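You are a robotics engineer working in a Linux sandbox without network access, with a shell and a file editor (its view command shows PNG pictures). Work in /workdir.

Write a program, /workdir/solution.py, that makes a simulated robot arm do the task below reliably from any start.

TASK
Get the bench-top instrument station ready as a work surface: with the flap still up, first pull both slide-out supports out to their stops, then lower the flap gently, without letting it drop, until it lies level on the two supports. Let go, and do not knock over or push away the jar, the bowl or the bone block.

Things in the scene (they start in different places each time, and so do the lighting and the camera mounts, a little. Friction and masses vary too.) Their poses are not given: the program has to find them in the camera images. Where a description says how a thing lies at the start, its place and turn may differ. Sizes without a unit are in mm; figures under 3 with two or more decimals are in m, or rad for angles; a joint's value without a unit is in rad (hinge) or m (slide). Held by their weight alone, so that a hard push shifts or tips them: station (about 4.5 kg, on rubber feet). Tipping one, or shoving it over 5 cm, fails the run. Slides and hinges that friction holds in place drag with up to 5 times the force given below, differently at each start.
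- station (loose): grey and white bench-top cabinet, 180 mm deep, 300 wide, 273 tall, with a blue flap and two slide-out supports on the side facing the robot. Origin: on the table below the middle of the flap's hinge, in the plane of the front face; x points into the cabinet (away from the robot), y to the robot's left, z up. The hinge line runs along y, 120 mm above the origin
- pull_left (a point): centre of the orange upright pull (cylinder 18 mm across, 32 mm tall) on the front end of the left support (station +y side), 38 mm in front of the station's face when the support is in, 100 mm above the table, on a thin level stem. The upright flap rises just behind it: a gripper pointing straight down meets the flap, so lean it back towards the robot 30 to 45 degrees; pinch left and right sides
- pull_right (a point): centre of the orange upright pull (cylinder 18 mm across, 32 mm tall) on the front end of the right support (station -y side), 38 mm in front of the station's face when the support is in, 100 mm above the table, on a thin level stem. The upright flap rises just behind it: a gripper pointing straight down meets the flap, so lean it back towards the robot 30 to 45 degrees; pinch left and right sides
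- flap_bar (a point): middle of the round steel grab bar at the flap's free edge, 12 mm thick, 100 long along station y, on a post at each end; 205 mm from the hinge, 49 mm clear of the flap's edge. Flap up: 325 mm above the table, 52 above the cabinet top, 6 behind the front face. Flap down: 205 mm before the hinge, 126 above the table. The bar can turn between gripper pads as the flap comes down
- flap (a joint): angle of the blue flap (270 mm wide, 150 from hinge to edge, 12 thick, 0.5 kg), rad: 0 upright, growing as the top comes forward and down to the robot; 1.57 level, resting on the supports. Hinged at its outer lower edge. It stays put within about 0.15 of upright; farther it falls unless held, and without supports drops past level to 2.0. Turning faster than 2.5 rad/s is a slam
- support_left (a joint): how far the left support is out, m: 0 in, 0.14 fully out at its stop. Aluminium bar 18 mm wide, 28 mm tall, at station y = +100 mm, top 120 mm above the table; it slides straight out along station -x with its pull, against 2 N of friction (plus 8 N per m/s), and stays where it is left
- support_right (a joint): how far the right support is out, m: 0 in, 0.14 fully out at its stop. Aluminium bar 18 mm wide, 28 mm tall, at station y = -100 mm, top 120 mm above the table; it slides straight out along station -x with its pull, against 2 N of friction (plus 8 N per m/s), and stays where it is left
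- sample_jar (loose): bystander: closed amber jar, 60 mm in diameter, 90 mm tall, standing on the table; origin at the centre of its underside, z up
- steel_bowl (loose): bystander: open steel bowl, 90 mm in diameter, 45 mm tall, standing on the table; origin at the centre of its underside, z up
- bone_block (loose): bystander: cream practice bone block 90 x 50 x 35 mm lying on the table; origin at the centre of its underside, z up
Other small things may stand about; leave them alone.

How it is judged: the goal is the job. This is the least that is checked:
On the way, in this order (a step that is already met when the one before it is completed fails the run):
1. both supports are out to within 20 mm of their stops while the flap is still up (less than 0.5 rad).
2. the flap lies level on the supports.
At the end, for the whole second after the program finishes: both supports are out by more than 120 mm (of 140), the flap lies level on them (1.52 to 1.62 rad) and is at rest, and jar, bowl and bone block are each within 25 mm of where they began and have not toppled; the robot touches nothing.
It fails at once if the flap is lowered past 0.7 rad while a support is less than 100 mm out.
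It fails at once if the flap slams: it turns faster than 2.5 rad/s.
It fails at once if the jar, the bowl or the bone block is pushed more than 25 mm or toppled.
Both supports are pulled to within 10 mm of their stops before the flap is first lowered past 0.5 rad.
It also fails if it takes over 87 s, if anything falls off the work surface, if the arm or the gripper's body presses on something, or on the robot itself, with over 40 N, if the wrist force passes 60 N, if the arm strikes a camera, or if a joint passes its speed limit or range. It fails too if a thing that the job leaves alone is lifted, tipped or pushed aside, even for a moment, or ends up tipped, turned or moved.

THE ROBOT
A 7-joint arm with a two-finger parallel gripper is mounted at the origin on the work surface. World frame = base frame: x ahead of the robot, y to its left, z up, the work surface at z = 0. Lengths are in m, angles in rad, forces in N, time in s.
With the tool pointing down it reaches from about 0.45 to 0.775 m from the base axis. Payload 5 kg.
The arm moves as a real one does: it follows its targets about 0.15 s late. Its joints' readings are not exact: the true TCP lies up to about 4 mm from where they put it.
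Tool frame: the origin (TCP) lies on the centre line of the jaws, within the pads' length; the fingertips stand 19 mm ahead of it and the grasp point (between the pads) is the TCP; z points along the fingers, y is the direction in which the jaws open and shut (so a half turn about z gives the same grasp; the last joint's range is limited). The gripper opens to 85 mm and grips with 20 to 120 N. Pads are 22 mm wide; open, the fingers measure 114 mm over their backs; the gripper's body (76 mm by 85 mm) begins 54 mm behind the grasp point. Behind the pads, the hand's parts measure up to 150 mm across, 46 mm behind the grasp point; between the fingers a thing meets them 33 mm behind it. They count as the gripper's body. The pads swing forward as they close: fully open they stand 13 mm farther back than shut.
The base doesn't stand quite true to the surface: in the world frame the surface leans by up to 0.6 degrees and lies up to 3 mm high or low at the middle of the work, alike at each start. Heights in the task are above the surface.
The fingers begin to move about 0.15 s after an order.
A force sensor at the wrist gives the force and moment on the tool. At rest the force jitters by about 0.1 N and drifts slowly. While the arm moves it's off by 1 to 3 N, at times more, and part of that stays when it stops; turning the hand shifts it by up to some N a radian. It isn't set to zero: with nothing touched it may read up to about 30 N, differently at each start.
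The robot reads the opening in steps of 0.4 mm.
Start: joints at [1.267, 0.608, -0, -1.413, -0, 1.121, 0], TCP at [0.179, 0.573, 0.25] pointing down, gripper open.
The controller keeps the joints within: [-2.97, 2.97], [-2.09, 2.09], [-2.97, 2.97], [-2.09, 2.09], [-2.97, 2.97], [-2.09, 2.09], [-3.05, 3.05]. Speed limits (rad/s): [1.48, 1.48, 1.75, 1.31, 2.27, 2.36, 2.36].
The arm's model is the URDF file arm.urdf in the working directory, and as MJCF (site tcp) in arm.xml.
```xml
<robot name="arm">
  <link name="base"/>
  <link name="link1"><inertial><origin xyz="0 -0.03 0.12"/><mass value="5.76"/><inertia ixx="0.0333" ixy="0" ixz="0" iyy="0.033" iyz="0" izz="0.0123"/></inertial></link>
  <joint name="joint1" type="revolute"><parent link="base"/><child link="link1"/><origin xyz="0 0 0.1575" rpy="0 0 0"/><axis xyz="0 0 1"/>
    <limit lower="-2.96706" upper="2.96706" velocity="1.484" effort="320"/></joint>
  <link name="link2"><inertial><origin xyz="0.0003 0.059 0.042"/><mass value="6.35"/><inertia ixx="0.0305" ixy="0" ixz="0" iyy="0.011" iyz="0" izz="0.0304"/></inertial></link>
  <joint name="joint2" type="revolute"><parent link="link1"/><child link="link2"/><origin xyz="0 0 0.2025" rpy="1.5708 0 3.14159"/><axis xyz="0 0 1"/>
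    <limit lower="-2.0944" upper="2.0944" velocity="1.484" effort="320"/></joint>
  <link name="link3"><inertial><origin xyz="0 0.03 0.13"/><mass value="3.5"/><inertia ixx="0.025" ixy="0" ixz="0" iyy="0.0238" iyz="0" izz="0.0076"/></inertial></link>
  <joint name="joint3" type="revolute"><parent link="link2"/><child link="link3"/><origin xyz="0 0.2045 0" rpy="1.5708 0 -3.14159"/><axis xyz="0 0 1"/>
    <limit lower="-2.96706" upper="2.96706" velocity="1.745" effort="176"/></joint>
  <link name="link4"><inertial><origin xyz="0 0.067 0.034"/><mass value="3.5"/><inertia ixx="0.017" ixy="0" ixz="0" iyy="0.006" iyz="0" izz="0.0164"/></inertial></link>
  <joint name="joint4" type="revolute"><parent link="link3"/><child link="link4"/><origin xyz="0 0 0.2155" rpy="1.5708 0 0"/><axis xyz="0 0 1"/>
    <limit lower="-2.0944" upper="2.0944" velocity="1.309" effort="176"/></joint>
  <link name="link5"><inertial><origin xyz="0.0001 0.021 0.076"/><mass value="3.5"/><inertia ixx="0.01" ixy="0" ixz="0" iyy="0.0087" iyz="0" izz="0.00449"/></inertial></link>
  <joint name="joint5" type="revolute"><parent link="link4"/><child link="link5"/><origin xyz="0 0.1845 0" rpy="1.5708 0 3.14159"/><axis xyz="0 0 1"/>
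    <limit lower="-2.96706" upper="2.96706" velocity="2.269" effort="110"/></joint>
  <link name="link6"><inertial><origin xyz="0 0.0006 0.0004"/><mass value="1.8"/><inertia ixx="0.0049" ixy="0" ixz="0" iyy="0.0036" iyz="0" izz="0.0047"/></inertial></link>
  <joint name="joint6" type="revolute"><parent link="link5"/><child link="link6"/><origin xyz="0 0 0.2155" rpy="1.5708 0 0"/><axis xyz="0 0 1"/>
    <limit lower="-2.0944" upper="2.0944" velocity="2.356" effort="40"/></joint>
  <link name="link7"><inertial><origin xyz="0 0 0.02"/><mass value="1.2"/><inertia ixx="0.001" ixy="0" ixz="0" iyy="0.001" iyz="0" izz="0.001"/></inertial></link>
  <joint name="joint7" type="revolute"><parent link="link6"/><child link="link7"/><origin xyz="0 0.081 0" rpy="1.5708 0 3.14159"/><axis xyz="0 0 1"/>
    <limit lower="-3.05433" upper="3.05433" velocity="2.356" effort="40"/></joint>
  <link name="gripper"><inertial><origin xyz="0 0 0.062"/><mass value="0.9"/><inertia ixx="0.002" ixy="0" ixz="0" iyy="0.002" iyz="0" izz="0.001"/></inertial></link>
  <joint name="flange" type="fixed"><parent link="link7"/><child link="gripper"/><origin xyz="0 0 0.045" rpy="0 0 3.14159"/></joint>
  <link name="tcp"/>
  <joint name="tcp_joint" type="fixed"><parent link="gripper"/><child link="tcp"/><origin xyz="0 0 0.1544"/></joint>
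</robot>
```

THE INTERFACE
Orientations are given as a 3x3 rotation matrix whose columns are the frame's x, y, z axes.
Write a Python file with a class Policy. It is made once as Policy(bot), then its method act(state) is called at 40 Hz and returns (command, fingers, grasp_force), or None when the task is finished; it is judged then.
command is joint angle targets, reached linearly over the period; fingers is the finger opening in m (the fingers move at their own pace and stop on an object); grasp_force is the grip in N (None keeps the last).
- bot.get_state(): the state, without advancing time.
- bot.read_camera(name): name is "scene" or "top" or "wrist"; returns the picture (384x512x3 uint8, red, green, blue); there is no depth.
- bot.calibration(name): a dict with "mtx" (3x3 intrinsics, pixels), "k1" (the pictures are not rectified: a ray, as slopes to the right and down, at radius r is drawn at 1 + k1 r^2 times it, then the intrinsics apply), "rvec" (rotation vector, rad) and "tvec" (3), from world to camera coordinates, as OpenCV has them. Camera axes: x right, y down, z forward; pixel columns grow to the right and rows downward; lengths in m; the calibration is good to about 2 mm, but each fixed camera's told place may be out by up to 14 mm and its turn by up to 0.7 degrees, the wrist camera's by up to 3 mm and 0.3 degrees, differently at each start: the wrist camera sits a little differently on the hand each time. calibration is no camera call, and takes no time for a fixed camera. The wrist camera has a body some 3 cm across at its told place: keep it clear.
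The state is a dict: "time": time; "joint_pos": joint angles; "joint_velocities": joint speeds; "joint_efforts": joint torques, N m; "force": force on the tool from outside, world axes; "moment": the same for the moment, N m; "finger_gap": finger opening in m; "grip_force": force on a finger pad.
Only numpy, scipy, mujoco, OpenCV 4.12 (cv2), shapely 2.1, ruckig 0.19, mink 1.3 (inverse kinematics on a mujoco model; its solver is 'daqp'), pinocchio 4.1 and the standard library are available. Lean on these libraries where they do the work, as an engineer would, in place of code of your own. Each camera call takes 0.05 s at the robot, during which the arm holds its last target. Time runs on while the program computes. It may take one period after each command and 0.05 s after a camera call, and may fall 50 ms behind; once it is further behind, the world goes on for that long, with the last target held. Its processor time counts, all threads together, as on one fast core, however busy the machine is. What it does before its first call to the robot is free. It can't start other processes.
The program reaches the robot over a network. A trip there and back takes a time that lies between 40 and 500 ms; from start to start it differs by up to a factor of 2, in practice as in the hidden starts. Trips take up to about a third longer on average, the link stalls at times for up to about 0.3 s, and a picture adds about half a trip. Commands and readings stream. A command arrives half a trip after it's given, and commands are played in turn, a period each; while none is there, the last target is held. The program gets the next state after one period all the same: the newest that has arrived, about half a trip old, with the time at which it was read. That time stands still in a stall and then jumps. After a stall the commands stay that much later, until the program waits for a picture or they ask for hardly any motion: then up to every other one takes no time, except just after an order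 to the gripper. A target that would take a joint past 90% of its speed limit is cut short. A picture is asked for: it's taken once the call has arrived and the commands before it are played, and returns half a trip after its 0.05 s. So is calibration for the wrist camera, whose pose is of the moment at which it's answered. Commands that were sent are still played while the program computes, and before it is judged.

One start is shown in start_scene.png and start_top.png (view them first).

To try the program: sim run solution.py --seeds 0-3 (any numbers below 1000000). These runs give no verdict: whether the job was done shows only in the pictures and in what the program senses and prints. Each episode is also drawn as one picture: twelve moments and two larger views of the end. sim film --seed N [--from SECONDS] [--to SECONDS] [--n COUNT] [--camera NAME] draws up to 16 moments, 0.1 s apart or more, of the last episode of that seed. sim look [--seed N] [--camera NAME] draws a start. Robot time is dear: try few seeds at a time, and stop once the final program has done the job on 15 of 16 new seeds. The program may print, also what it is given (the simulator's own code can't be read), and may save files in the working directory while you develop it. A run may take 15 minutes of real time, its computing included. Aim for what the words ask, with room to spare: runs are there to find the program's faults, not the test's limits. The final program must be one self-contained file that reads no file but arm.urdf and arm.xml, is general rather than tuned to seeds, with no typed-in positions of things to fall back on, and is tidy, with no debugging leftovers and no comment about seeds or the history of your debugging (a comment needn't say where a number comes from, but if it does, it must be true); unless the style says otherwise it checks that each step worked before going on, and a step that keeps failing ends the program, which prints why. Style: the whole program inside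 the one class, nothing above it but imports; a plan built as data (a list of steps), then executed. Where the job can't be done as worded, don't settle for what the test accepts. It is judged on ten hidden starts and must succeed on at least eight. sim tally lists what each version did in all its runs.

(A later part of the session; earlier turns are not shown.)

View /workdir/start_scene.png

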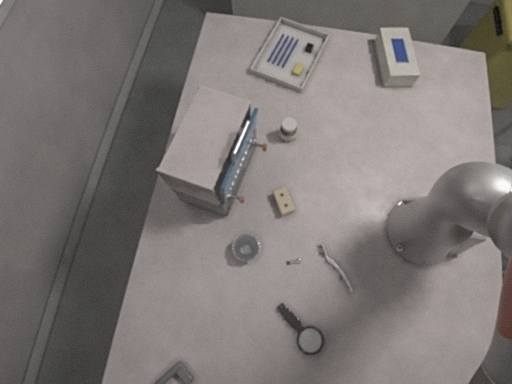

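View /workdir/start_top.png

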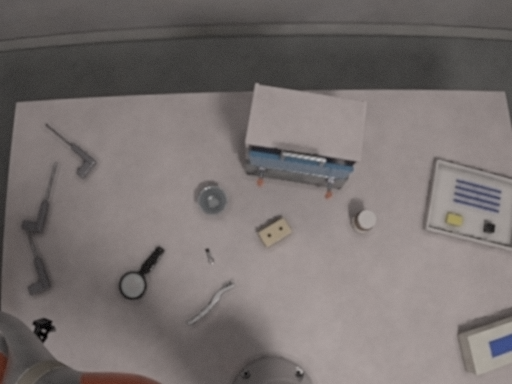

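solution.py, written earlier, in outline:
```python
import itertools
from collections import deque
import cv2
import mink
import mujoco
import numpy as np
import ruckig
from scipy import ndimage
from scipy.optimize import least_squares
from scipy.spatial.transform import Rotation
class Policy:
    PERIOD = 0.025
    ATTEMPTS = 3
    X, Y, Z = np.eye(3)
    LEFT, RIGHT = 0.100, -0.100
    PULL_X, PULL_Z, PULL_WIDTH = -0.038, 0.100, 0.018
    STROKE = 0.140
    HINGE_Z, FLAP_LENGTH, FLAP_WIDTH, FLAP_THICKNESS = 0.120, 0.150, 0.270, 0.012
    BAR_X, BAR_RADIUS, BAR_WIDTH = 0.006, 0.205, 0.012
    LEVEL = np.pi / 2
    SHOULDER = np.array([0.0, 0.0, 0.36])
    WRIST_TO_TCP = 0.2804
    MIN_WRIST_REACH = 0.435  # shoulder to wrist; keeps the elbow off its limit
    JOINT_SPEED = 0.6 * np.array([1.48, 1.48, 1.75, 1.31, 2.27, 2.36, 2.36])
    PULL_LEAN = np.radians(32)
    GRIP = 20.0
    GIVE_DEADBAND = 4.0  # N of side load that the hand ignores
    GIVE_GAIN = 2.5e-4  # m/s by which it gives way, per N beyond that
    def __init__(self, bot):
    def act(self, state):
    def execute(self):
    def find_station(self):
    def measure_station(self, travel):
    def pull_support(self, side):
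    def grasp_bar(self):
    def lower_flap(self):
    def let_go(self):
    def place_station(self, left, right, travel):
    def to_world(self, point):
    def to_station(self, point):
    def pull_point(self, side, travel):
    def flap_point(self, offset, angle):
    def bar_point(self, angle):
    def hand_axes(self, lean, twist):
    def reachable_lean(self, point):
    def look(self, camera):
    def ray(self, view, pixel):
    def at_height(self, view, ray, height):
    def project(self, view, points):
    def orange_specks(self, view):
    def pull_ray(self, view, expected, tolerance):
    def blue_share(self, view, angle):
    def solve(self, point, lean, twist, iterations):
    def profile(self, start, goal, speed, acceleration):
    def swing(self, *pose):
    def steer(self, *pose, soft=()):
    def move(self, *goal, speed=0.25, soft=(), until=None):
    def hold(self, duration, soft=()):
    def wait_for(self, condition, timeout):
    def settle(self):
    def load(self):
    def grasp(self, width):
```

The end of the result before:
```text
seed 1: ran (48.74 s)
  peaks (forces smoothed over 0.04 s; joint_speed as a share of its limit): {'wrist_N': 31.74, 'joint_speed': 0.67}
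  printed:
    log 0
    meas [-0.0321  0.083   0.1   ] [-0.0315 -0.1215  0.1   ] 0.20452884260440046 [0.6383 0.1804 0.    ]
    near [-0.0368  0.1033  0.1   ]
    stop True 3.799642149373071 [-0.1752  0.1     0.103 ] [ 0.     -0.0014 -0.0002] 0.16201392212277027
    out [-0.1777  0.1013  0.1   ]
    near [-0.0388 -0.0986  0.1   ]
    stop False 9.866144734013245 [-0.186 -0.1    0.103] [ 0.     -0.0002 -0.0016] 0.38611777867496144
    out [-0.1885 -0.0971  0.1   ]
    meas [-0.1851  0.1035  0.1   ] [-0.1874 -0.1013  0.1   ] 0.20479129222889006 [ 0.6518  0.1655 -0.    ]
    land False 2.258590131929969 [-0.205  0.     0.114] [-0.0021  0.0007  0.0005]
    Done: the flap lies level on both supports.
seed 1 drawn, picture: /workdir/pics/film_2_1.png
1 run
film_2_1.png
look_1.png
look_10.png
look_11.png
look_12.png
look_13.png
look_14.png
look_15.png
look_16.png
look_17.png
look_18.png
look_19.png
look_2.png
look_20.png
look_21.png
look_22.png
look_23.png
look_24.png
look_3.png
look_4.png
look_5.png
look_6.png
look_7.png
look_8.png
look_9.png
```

```bash
cd /workdir; python -c "import matplotlib" ; cat > show.py <<'E'
import pickle,sys,cv2,numpy as np
def plot(L):
    W,H=1536,420;im=np.full((H,W,3),255,np.uint8);t=L[:,0];x=(t-t[0])/(t[-1]-t[0])*(W-1)
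    for f in range(-30,31,5):
        cv2.line(im,(0,210-f*7),(W,210-f*7),(210,)*3);cv2.putText(im,str(f),(0,210-f*7),0,.4,0)
    for s in range(int(t[0])+1,int(t[-1])+1):
        X=int(np.interp(s,t,x));cv2.line(im,(X,0),(X,H),(230,)*3);cv2.putText(im,str(s),(X,H-3),0,.35,0)
    for y,c in((L[:,1],(0,0,255)),(L[:,2],(0,160,0)),(L[:,3],(255,0,0)),(L[:,13]*300,(0,0,0)),(L[:,7]*100,(200,0,200))):
        cv2.polylines(im,[np.c_[x,210-7*y].astype(np.int32)],False,c,1,cv2.LINE_AA)
    return im
ks=sys.argv[1:]
out=[]
for k in ks:
    L,V=pickle.load(open(f'd/r{k}.pkl','rb'));out.append(plot(L))
if len(ks)==1:
    I=[v[1][...,::-1] for v in V if v[0]=='wrist'];I+=[I[0]*0]*(-len(I)%4)
    out+=[cv2.resize(np.hstack(I[i:i+4]),(1536,288)) for i in range(0,len(I),4)]
cv2.imwrite('m.png',np.vstack(out))
E
python show.py 0
```

View /workdir/m.png

View /workdir/pics/film_2_1.png

```text
Traceback (most recent call last):
  File "<string>", line 1, in <module>
    import matplotlib
ModuleNotFoundError: No module named 'matplotlib'
```

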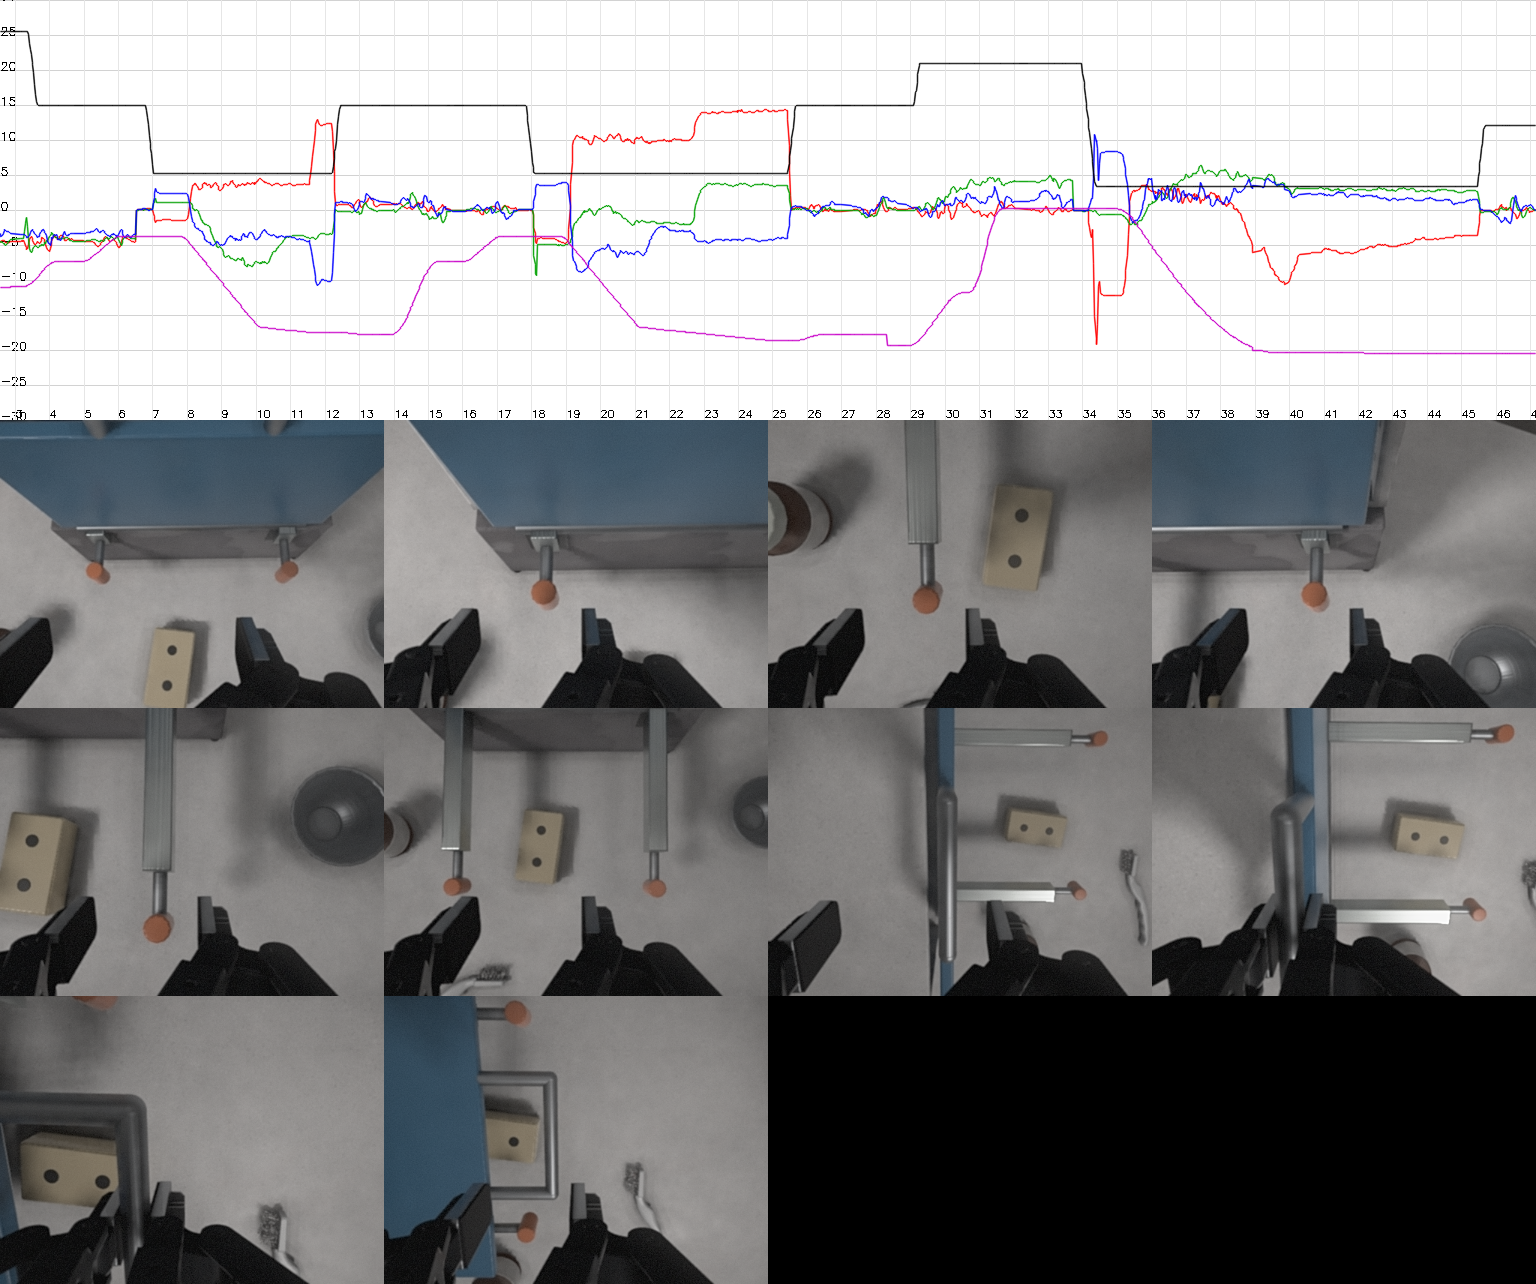

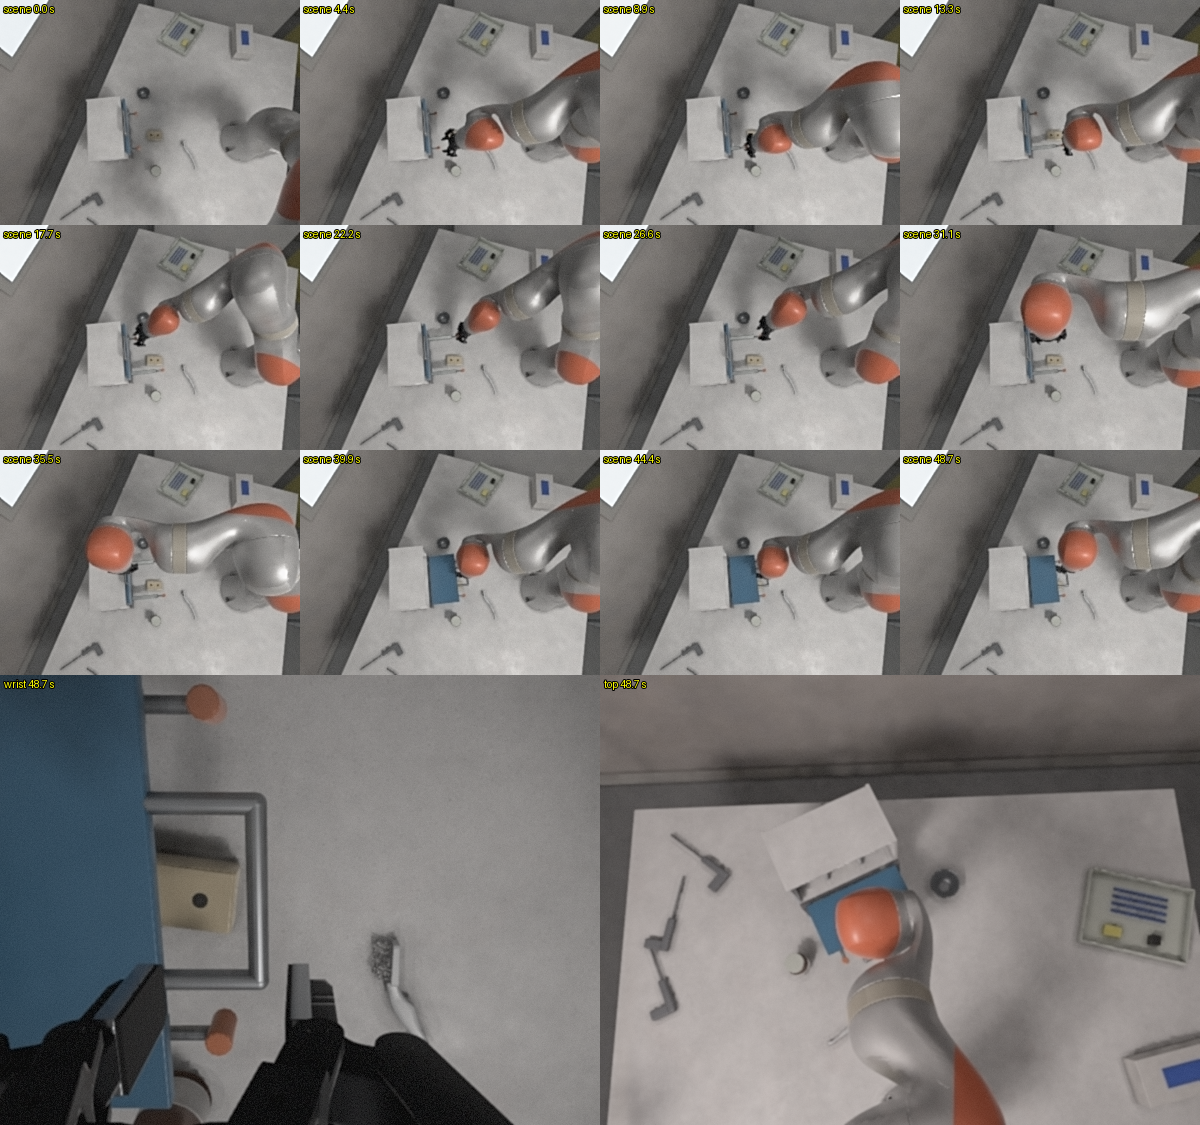

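```bash
cd /workdir; cat > t3.py <<'E'
import pickle,sys,cv2,numpy as np,mujoco
from solution import Policy
np.set_printoptions(precision=4,suppress=True,linewidth=170)
L,V=pickle.load(open(f'd/r{sys.argv[1]}.pkl','rb'))
m=mujoco.MjModel.from_xml_path('arm.xml');d=mujoco.MjData(m)
class B:
    def read_camera(s,n):return v[1]
    def calibration(s,n):return v[2]
P=Policy(B());W=[v for v in V if v[0]=='wrist'];ims=[]
for v in W:
    w=P.look('wrist');d.qpos[:]=v[3]['joint_pos'];mujoco.mj_forward(m,d);Rt=d.site_xmat[0].reshape(3,3)
    print(v[3]['time'],Rt.T@(w['eye']-d.site_xpos[0]),cv2.Rodrigues(Rt.T@w['rotation'].T)[0].ravel(),w['eye'])
    P.origin,P.axes=W[-1][4:]
    for th in(.06,.09,.13):
        N,l,s,c=cv2.connectedComponentsWithStats((w['orange']-np.median(w['orange'])>th).astype(np.uint8))
        print('    ',th,round(np.median(w['orange']),3),[(int(s[i,4]),P.to_station(P.at_height(w,P.ray(w,c[i]),.1))) for i in range(1,N) if s[i,4]>100])
w=W[0][1]
cv2.imwrite('m.png',np.vstack([cv2.resize(np.hstack([W[-3][1],W[-2][1]]),None,fx=1.5,fy=1.5),cv2.resize(np.hstack([w[160:240,66:194],w[160:240,320:448]]),None,fx=6,fy=6)])[...,::-1])
for r in L[::8]:
    if r[0]>33.5 and r[0]<46: print(r[:15])
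E
python t3.py 0
```

View /workdir/m.png

```text
2.875 [ 0.0685  0.0226 -0.1233] [-0.2171 -0.2173  1.5615] [0.5406 0.112  0.4209]
     0.06 0.007 [(620, array([-0.0382, -0.102 ,  0.1   ])), (663, array([-0.0382,  0.102 ,  0.1   ]))]
     0.09 0.007 [(569, array([-0.038 ,  0.1023,  0.1   ])), (524, array([-0.038 , -0.1023,  0.1   ]))]
     0.13 0.007 [(391, array([-0.0366,  0.1038,  0.1   ])), (316, array([-0.0367, -0.104 ,  0.1   ]))]
4.6917 [ 0.0686  0.0223 -0.1231] [-0.2171 -0.2176  1.5612] [0.5468 0.2031 0.3209]
     0.06 0.007 [(1077, array([-0.0376,  0.1028,  0.1   ]))]
     0.09 0.007 [(895, array([-0.0368,  0.1033,  0.1   ]))]
     0.13 0.007 [(765, array([-0.0367,  0.1034,  0.1   ]))]
13.5917 [ 0.0686  0.0224 -0.1235] [-0.2172 -0.2177  1.5612] [0.5017 0.1813 0.3055]
     0.06 0.008 [(2007, array([-0.12  ,  0.1883,  0.1   ])), (1130, array([-0.1775,  0.1012,  0.1   ]))]
     0.09 0.008 [(332, array([-0.1215,  0.1884,  0.1   ])), (1009, array([-0.1777,  0.1013,  0.1   ]))]
     0.13 0.008 [(879, array([-0.1778,  0.1013,  0.1   ]))]
15.725 [ 0.0687  0.0226 -0.1232] [-0.2167 -0.2173  1.5611] [0.6292 0.0209 0.3209]
     0.06 0.007 [(1123, array([-0.0393, -0.099 ,  0.1   ]))]
     0.09 0.007 [(955, array([-0.0388, -0.0986,  0.1   ]))]
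     0.13 0.007 [(805, array([-0.0384, -0.0985,  0.1   ]))]
26.9583 [ 0.0686  0.0224 -0.1233] [-0.2171 -0.2177  1.5612] [ 0.5558 -0.0125  0.3114]
     0.06 0.007 [(1201, array([-0.1885, -0.0971,  0.1   ]))]
     0.09 0.007 [(1089, array([-0.1885, -0.0971,  0.1   ]))]
     0.13 0.007 [(966, array([-0.1885, -0.0971,  0.1   ]))]
28.6083 [ 0.0686  0.0222 -0.1235] [-0.2173 -0.2178  1.5613] [0.5065 0.075  0.4174]
     0.06 0.008 [(278, array([-0.1268,  0.1755,  0.1   ])), (699, array([-0.1851,  0.1032,  0.1   ])), (571, array([-0.1873, -0.1007,  0.1   ]))]
     0.09 0.008 [(586, array([-0.1851,  0.1035,  0.1   ])), (465, array([-0.1874, -0.1013,  0.1   ]))]
     0.13 0.008 [(406, array([-0.1852,  0.1054,  0.1   ])), (327, array([-0.1875, -0.102 ,  0.1   ]))]
32.1167 [ 0.0686  0.0222 -0.1233] [-0.2171 -0.2177  1.5612] [0.6614 0.0945 0.5053]
     0.06 0.008 [(403, array([-0.1884, -0.0996,  0.1   ])), (298, array([-0.1836,  0.1031,  0.1   ]))]
     0.09 0.008 [(322, array([-0.1891, -0.0999,  0.1   ])), (163, array([-0.1857,  0.1055,  0.1   ]))]
     0.13 0.008 [(223, array([-0.1895, -0.1001,  0.1   ]))]
34.65 [ 0.0686  0.0224 -0.1233] [-0.2171 -0.2177  1.5612] [0.6611 0.0942 0.4456]
     0.06 0.008 [(627, array([-0.1853, -0.0997,  0.1   ])), (434, array([-0.1807,  0.1031,  0.1   ]))]
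     0.09 0.008 [(509, array([-0.1861, -0.1001,  0.1   ])), (216, array([-0.1837,  0.1065,  0.1   ]))]
     0.13 0.008 [(392, array([-0.1867, -0.1004,  0.1   ]))]
40.2833 [ 0.0686  0.0224 -0.1231] [-0.217  -0.2178  1.5611] [0.4725 0.0099 0.263 ]
     0.06 0.008 [(694, array([-0.1808, -0.0923,  0.1   ]))]
     0.09 0.008 [(539, array([-0.1807, -0.0927,  0.1   ]))]
     0.13 0.008 [(151, array([-0.1752, -0.0936,  0.1   ]))]
47.125 [ 0.0686  0.0224 -0.1235] [-0.2172 -0.2176  1.5612] [0.4707 0.0089 0.3777]
     0.06 0.008 [(932, array([-0.1777, -0.1   ,  0.1   ])), (834, array([-0.177 ,  0.1032,  0.1   ])), (192, array([-0.1333,  0.1677,  0.1   ]))]
     0.09 0.008 [(790, array([-0.1774, -0.1003,  0.1   ])), (728, array([-0.177 ,  0.1033,  0.1   ]))]
     0.13 0.008 [(606, array([-0.1769, -0.1007,  0.1   ])), (584, array([-0.1768,  0.1039,  0.1   ]))]
[33.5083  0.0592  4.1782  0.9532  0.0269  0.0318 -0.0629  0.0019  0.      0.3221  0.      0.      0.      0.07    0.    ]
[33.7     0.0205  4.2078  1.5146  0.0362  0.0024 -0.0658  0.0019  0.      0.3221  0.      0.      0.      0.07    0.    ]
[33.9083 -0.0692 -0.1071 -0.0858  0.0256  0.0138 -0.0616  0.0019  0.      0.3221  0.      0.      0.      0.07    0.    ]
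[34.1    -0.0891 -0.1418 -0.1191  0.0302  0.0081 -0.0772  0.0019  0.      0.3221  0.      0.      0.      0.0507  0.    ]
[34.2833 -2.8209 -0.1934  1.7833  0.0005  0.4658 -0.0751  0.0019  0.      0.3221  0.      0.      0.      0.0232  0.9941]
[ 34.5    -11.7194  -0.6382   8.0713  -0.073    2.4728  -0.1473   0.0019   0.       0.3221   0.       0.       0.       0.011   22.5311]
[ 34.9667 -12.2122  -0.6997   8.3232  -0.0741   2.5008  -0.1433   0.0018   0.       0.3221  -0.       0.       0.0001   0.011   22.5369]
[ 35.1667 -11.7711  -0.7752   7.5335  -0.1115   2.2732  -0.1567  -0.001    0.       0.3221  -0.       0.       0.0003   0.011   22.3859]
[35.3583  1.2694 -2.0756 -0.6422 -0.3777 -0.2721 -0.1746 -0.0086  0.      0.3219 -0.      0.      0.0004  0.011  21.7994]
[35.575   2.7586 -2.0399 -1.4381 -0.222  -0.5342 -0.178  -0.0211  0.      0.321  -0.      0.      0.0004  0.011  21.7912]
[35.7583  3.4487 -0.9346  1.2045  0.0122 -0.8216 -0.1639 -0.0353  0.      0.319  -0.      0.      0.0004  0.011  22.252 ]
[35.975   2.7951  0.8212  4.4144  0.2364 -0.7466 -0.1757 -0.0494  0.      0.3161 -0.      0.      0.0004  0.011  22.2006]
[36.1667  2.4343  1.6502  1.9935  0.4212 -0.7323 -0.1721 -0.0632  0.      0.3121 -0.      0.      0.0004  0.011  22.4706]
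[36.3667  2.9674  2.0571  1.5405  0.5519 -0.5504 -0.1695 -0.0766  0.      0.3072 -0.      0.      0.0004  0.011  22.3291]
[36.5667  2.9296  3.2625  1.2829  0.7415 -0.7362 -0.1838 -0.0898  0.      0.3014 -0.      0.      0.0004  0.011  22.3525]
[36.7583  2.8743  3.7248  1.4167  0.8659 -0.6892 -0.1768 -0.1024  0.      0.2947 -0.      0.      0.0004  0.011  22.4436]
[36.9667  1.8252  4.8604  2.2386  0.9942 -0.5811 -0.174  -0.1146  0.      0.2871 -0.      0.      0.0004  0.011  22.6104]
[37.1667  1.787   5.1235  1.8215  1.0749 -0.4803 -0.1775 -0.1262  0.      0.2786 -0.      0.0001  0.0004  0.011  22.7368]
[37.3667  1.7499  5.8314  2.4163  1.0938 -0.2688 -0.1429 -0.1372  0.      0.2694 -0.      0.0001  0.0004  0.011  22.883 ]
[37.5667  2.0529  5.3888  1.9278  1.0916 -0.4717 -0.18   -0.1476  0.      0.2594 -0.      0.0002  0.0004  0.011  22.907 ]
[37.7667  2.3844  5.4342  0.5154  1.0437 -0.6731 -0.1747 -0.1572  0.      0.2488 -0.      0.0003  0.0004  0.011  22.9548]
[37.975   1.8313  5.499   1.2314  1.0442 -0.4793 -0.1702 -0.166   0.      0.2375 -0.      0.0004  0.0004  0.011  23.0502]
[38.1667  0.503   5.525   1.9252  1.0308 -0.4109 -0.1672 -0.174   0.      0.2256 -0.      0.0004  0.0004  0.011  23.3041]
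[38.375   0.5767  4.2001  2.7134  0.9848 -0.2253 -0.1667 -0.1812  0.      0.2131 -0.      0.0005  0.0004  0.011  23.5017]
[38.5667 -0.4428  4.7551  2.4421  0.9809  0.1857 -0.1587 -0.1874  0.      0.2002 -0.      0.0005  0.0004  0.011  23.6209]
[38.7667 -3.3865  4.8006  3.9046  0.9569  0.5451 -0.1614 -0.1928  0.      0.1869 -0.      0.0006  0.0004  0.011  23.848 ]
[38.9167 -5.964   4.6767  3.2992  0.9078  0.8928 -0.1482 -0.1972  0.      0.1732 -0.0001  0.0006  0.0004  0.011  23.991 ]
[38.9167 -6.1045  4.6741  3.4819  0.9078  0.8928 -0.1482 -0.2007  0.      0.1594 -0.0002  0.0006  0.0004  0.011  23.991 ]
[39.3583 -6.6933  4.786   4.443   0.8541  1.1511 -0.142  -0.2027  0.      0.1479 -0.0003  0.0006  0.0004  0.011  24.2543]
[39.575  -9.1633  4.0494  3.8868  0.7757  1.5819 -0.1558 -0.2036  0.      0.1413 -0.0006  0.0007  0.0005  0.011  24.4182]
[ 39.7583 -10.2621   3.7995   3.7036   0.7105   1.8087  -0.1491  -0.2039   0.       0.1394  -0.0009   0.0007   0.0005   0.011   24.5   ]
[ 39.9667 -10.3317   3.1423   2.7479   0.5693   1.5641  -0.1437  -0.2039   0.       0.1394  -0.0009   0.0007   0.0005   0.011   24.551 ]
[40.15   -8.1151  2.9337  1.8781  0.5987  1.19   -0.134  -0.2039  0.      0.1394 -0.0009  0.0007  0.0005  0.011  24.5137]
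[40.6417 -6.128   3.0399  2.2368  0.6121  0.9132 -0.1574 -0.2039  0.      0.139  -0.001   0.0007  0.0005  0.011  24.4824]
[40.85   -6.0525  3.1257  2.3633  0.6291  0.9019 -0.1506 -0.2039  0.      0.1378 -0.0011  0.0007  0.0005  0.011  24.4812]
[41.05   -5.4965  3.0722  2.1698  0.6107  0.8982 -0.1391 -0.204   0.      0.1366 -0.0012  0.0007  0.0005  0.011  24.4903]
[41.25   -5.7403  2.7692  2.0324  0.6182  0.9022 -0.1438 -0.204   0.      0.1354 -0.0013  0.0007  0.0005  0.011  24.4996]
[41.4417 -6.0808  2.9586  2.4628  0.6009  0.8737 -0.1436 -0.2041  0.      0.1342 -0.0014  0.0007  0.0005  0.011  24.5082]
[41.65   -6.0512  2.9495  1.873   0.6046  0.9316 -0.1483 -0.2041  0.      0.133  -0.0015  0.0007  0.0005  0.011  24.5195]
[41.85   -6.1583  2.9072  2.2067  0.6196  0.9073 -0.1462 -0.2042  0.      0.1318 -0.0016  0.0007  0.0005  0.011  24.5233]
[42.05   -5.6298  2.9547  1.9811  0.5937  0.8596 -0.1454 -0.2043  0.      0.1306 -0.0017  0.0007  0.0005  0.011  24.5292]
[42.2583 -5.4414  2.8407  2.0391  0.6232  0.8024 -0.1382 -0.2043  0.      0.1294 -0.0018  0.0007  0.0005  0.011  24.5305]
[42.45   -5.2927  2.9338  1.978   0.6061  0.7317 -0.1214 -0.2044  0.      0.1282 -0.0018  0.0007  0.0005  0.011  24.5333]
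[42.65   -4.9641  3.0935  1.6934  0.612   0.7387 -0.1421 -0.2044  0.      0.127  -0.0019  0.0007  0.0005  0.011  24.5443]
[42.8583 -5.1263  2.7744  1.4882  0.6209  0.7077 -0.1508 -0.2045  0.      0.1258 -0.0019  0.0007  0.0005  0.011  24.5497]
[43.0583 -5.2059  2.725   1.6772  0.6228  0.6872 -0.1446 -0.2045  0.      0.1246 -0.002   0.0007  0.0005  0.011  24.5567]
[43.25   -4.9205  3.1293  1.4645  0.6062  0.675  -0.1334 -0.2046  0.      0.1234 -0.002   0.0007  0.0005  0.011  24.5671]
[43.45   -4.8062  2.9626  1.6741  0.6176  0.619  -0.1472 -0.2046  0.      0.1222 -0.0021  0.0007  0.0005  0.011  24.5699]
[43.65   -4.2194  2.7644  1.3928  0.6095  0.6028 -0.1481 -0.2047  0.      0.121  -0.0021  0.0007  0.0005  0.011  24.5819]
[43.85   -3.9672  2.7487  1.3927  0.6113  0.5594 -0.1362 -0.2047  0.      0.1198 -0.0021  0.0007  0.0005  0.011  24.5857]
[44.0583 -4.2163  2.7344  1.6702  0.6092  0.5482 -0.1449 -0.2048  0.      0.1186 -0.0021  0.0007  0.0005  0.011  24.5915]
[44.25   -4.1301  2.7294  1.4065  0.6121  0.5541 -0.1438 -0.2048  0.      0.1174 -0.0021  0.0007  0.0005  0.011  24.607 ]
[44.45   -4.1065  2.8885  1.4083  0.5961  0.5253 -0.1629 -0.2049  0.      0.1162 -0.0021  0.0007  0.0005  0.011  24.6126]
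[44.6333 -3.8876  2.7448  1.4463  0.6201  0.4901 -0.1485 -0.205   0.      0.115  -0.0021  0.0007  0.0005  0.011  24.6169]
[44.85   -3.6054  2.5747  0.9188  0.6042  0.4982 -0.1522 -0.205   0.      0.114  -0.0021  0.0007  0.0005  0.011  24.6309]
[45.0333 -3.6063  2.5399  1.0341  0.6014  0.4431 -0.1381 -0.205   0.      0.114  -0.0021  0.0007  0.0005  0.011  24.6351]
[45.2583 -3.599   2.776   1.4288  0.61    0.3999 -0.1426 -0.205   0.      0.114  -0.0021  0.0007  0.0005  0.011  24.6369]
[45.4417 -3.6257  2.7027  1.4413  0.6145  0.4023 -0.1462 -0.205   0.      0.114  -0.0021  0.0007  0.0005  0.011  24.6372]
[45.65   -0.0388 -0.2514 -0.0151  0.0247  0.0086 -0.0633 -0.205   0.      0.1141 -0.0021  0.0007  0.0005  0.0393  0.    ]
[45.85   -0.086  -0.2421 -0.1889  0.03    0.0191 -0.0738 -0.205   0.      0.1231 -0.0021  0.0007  0.0005  0.0401  0.    ]
```

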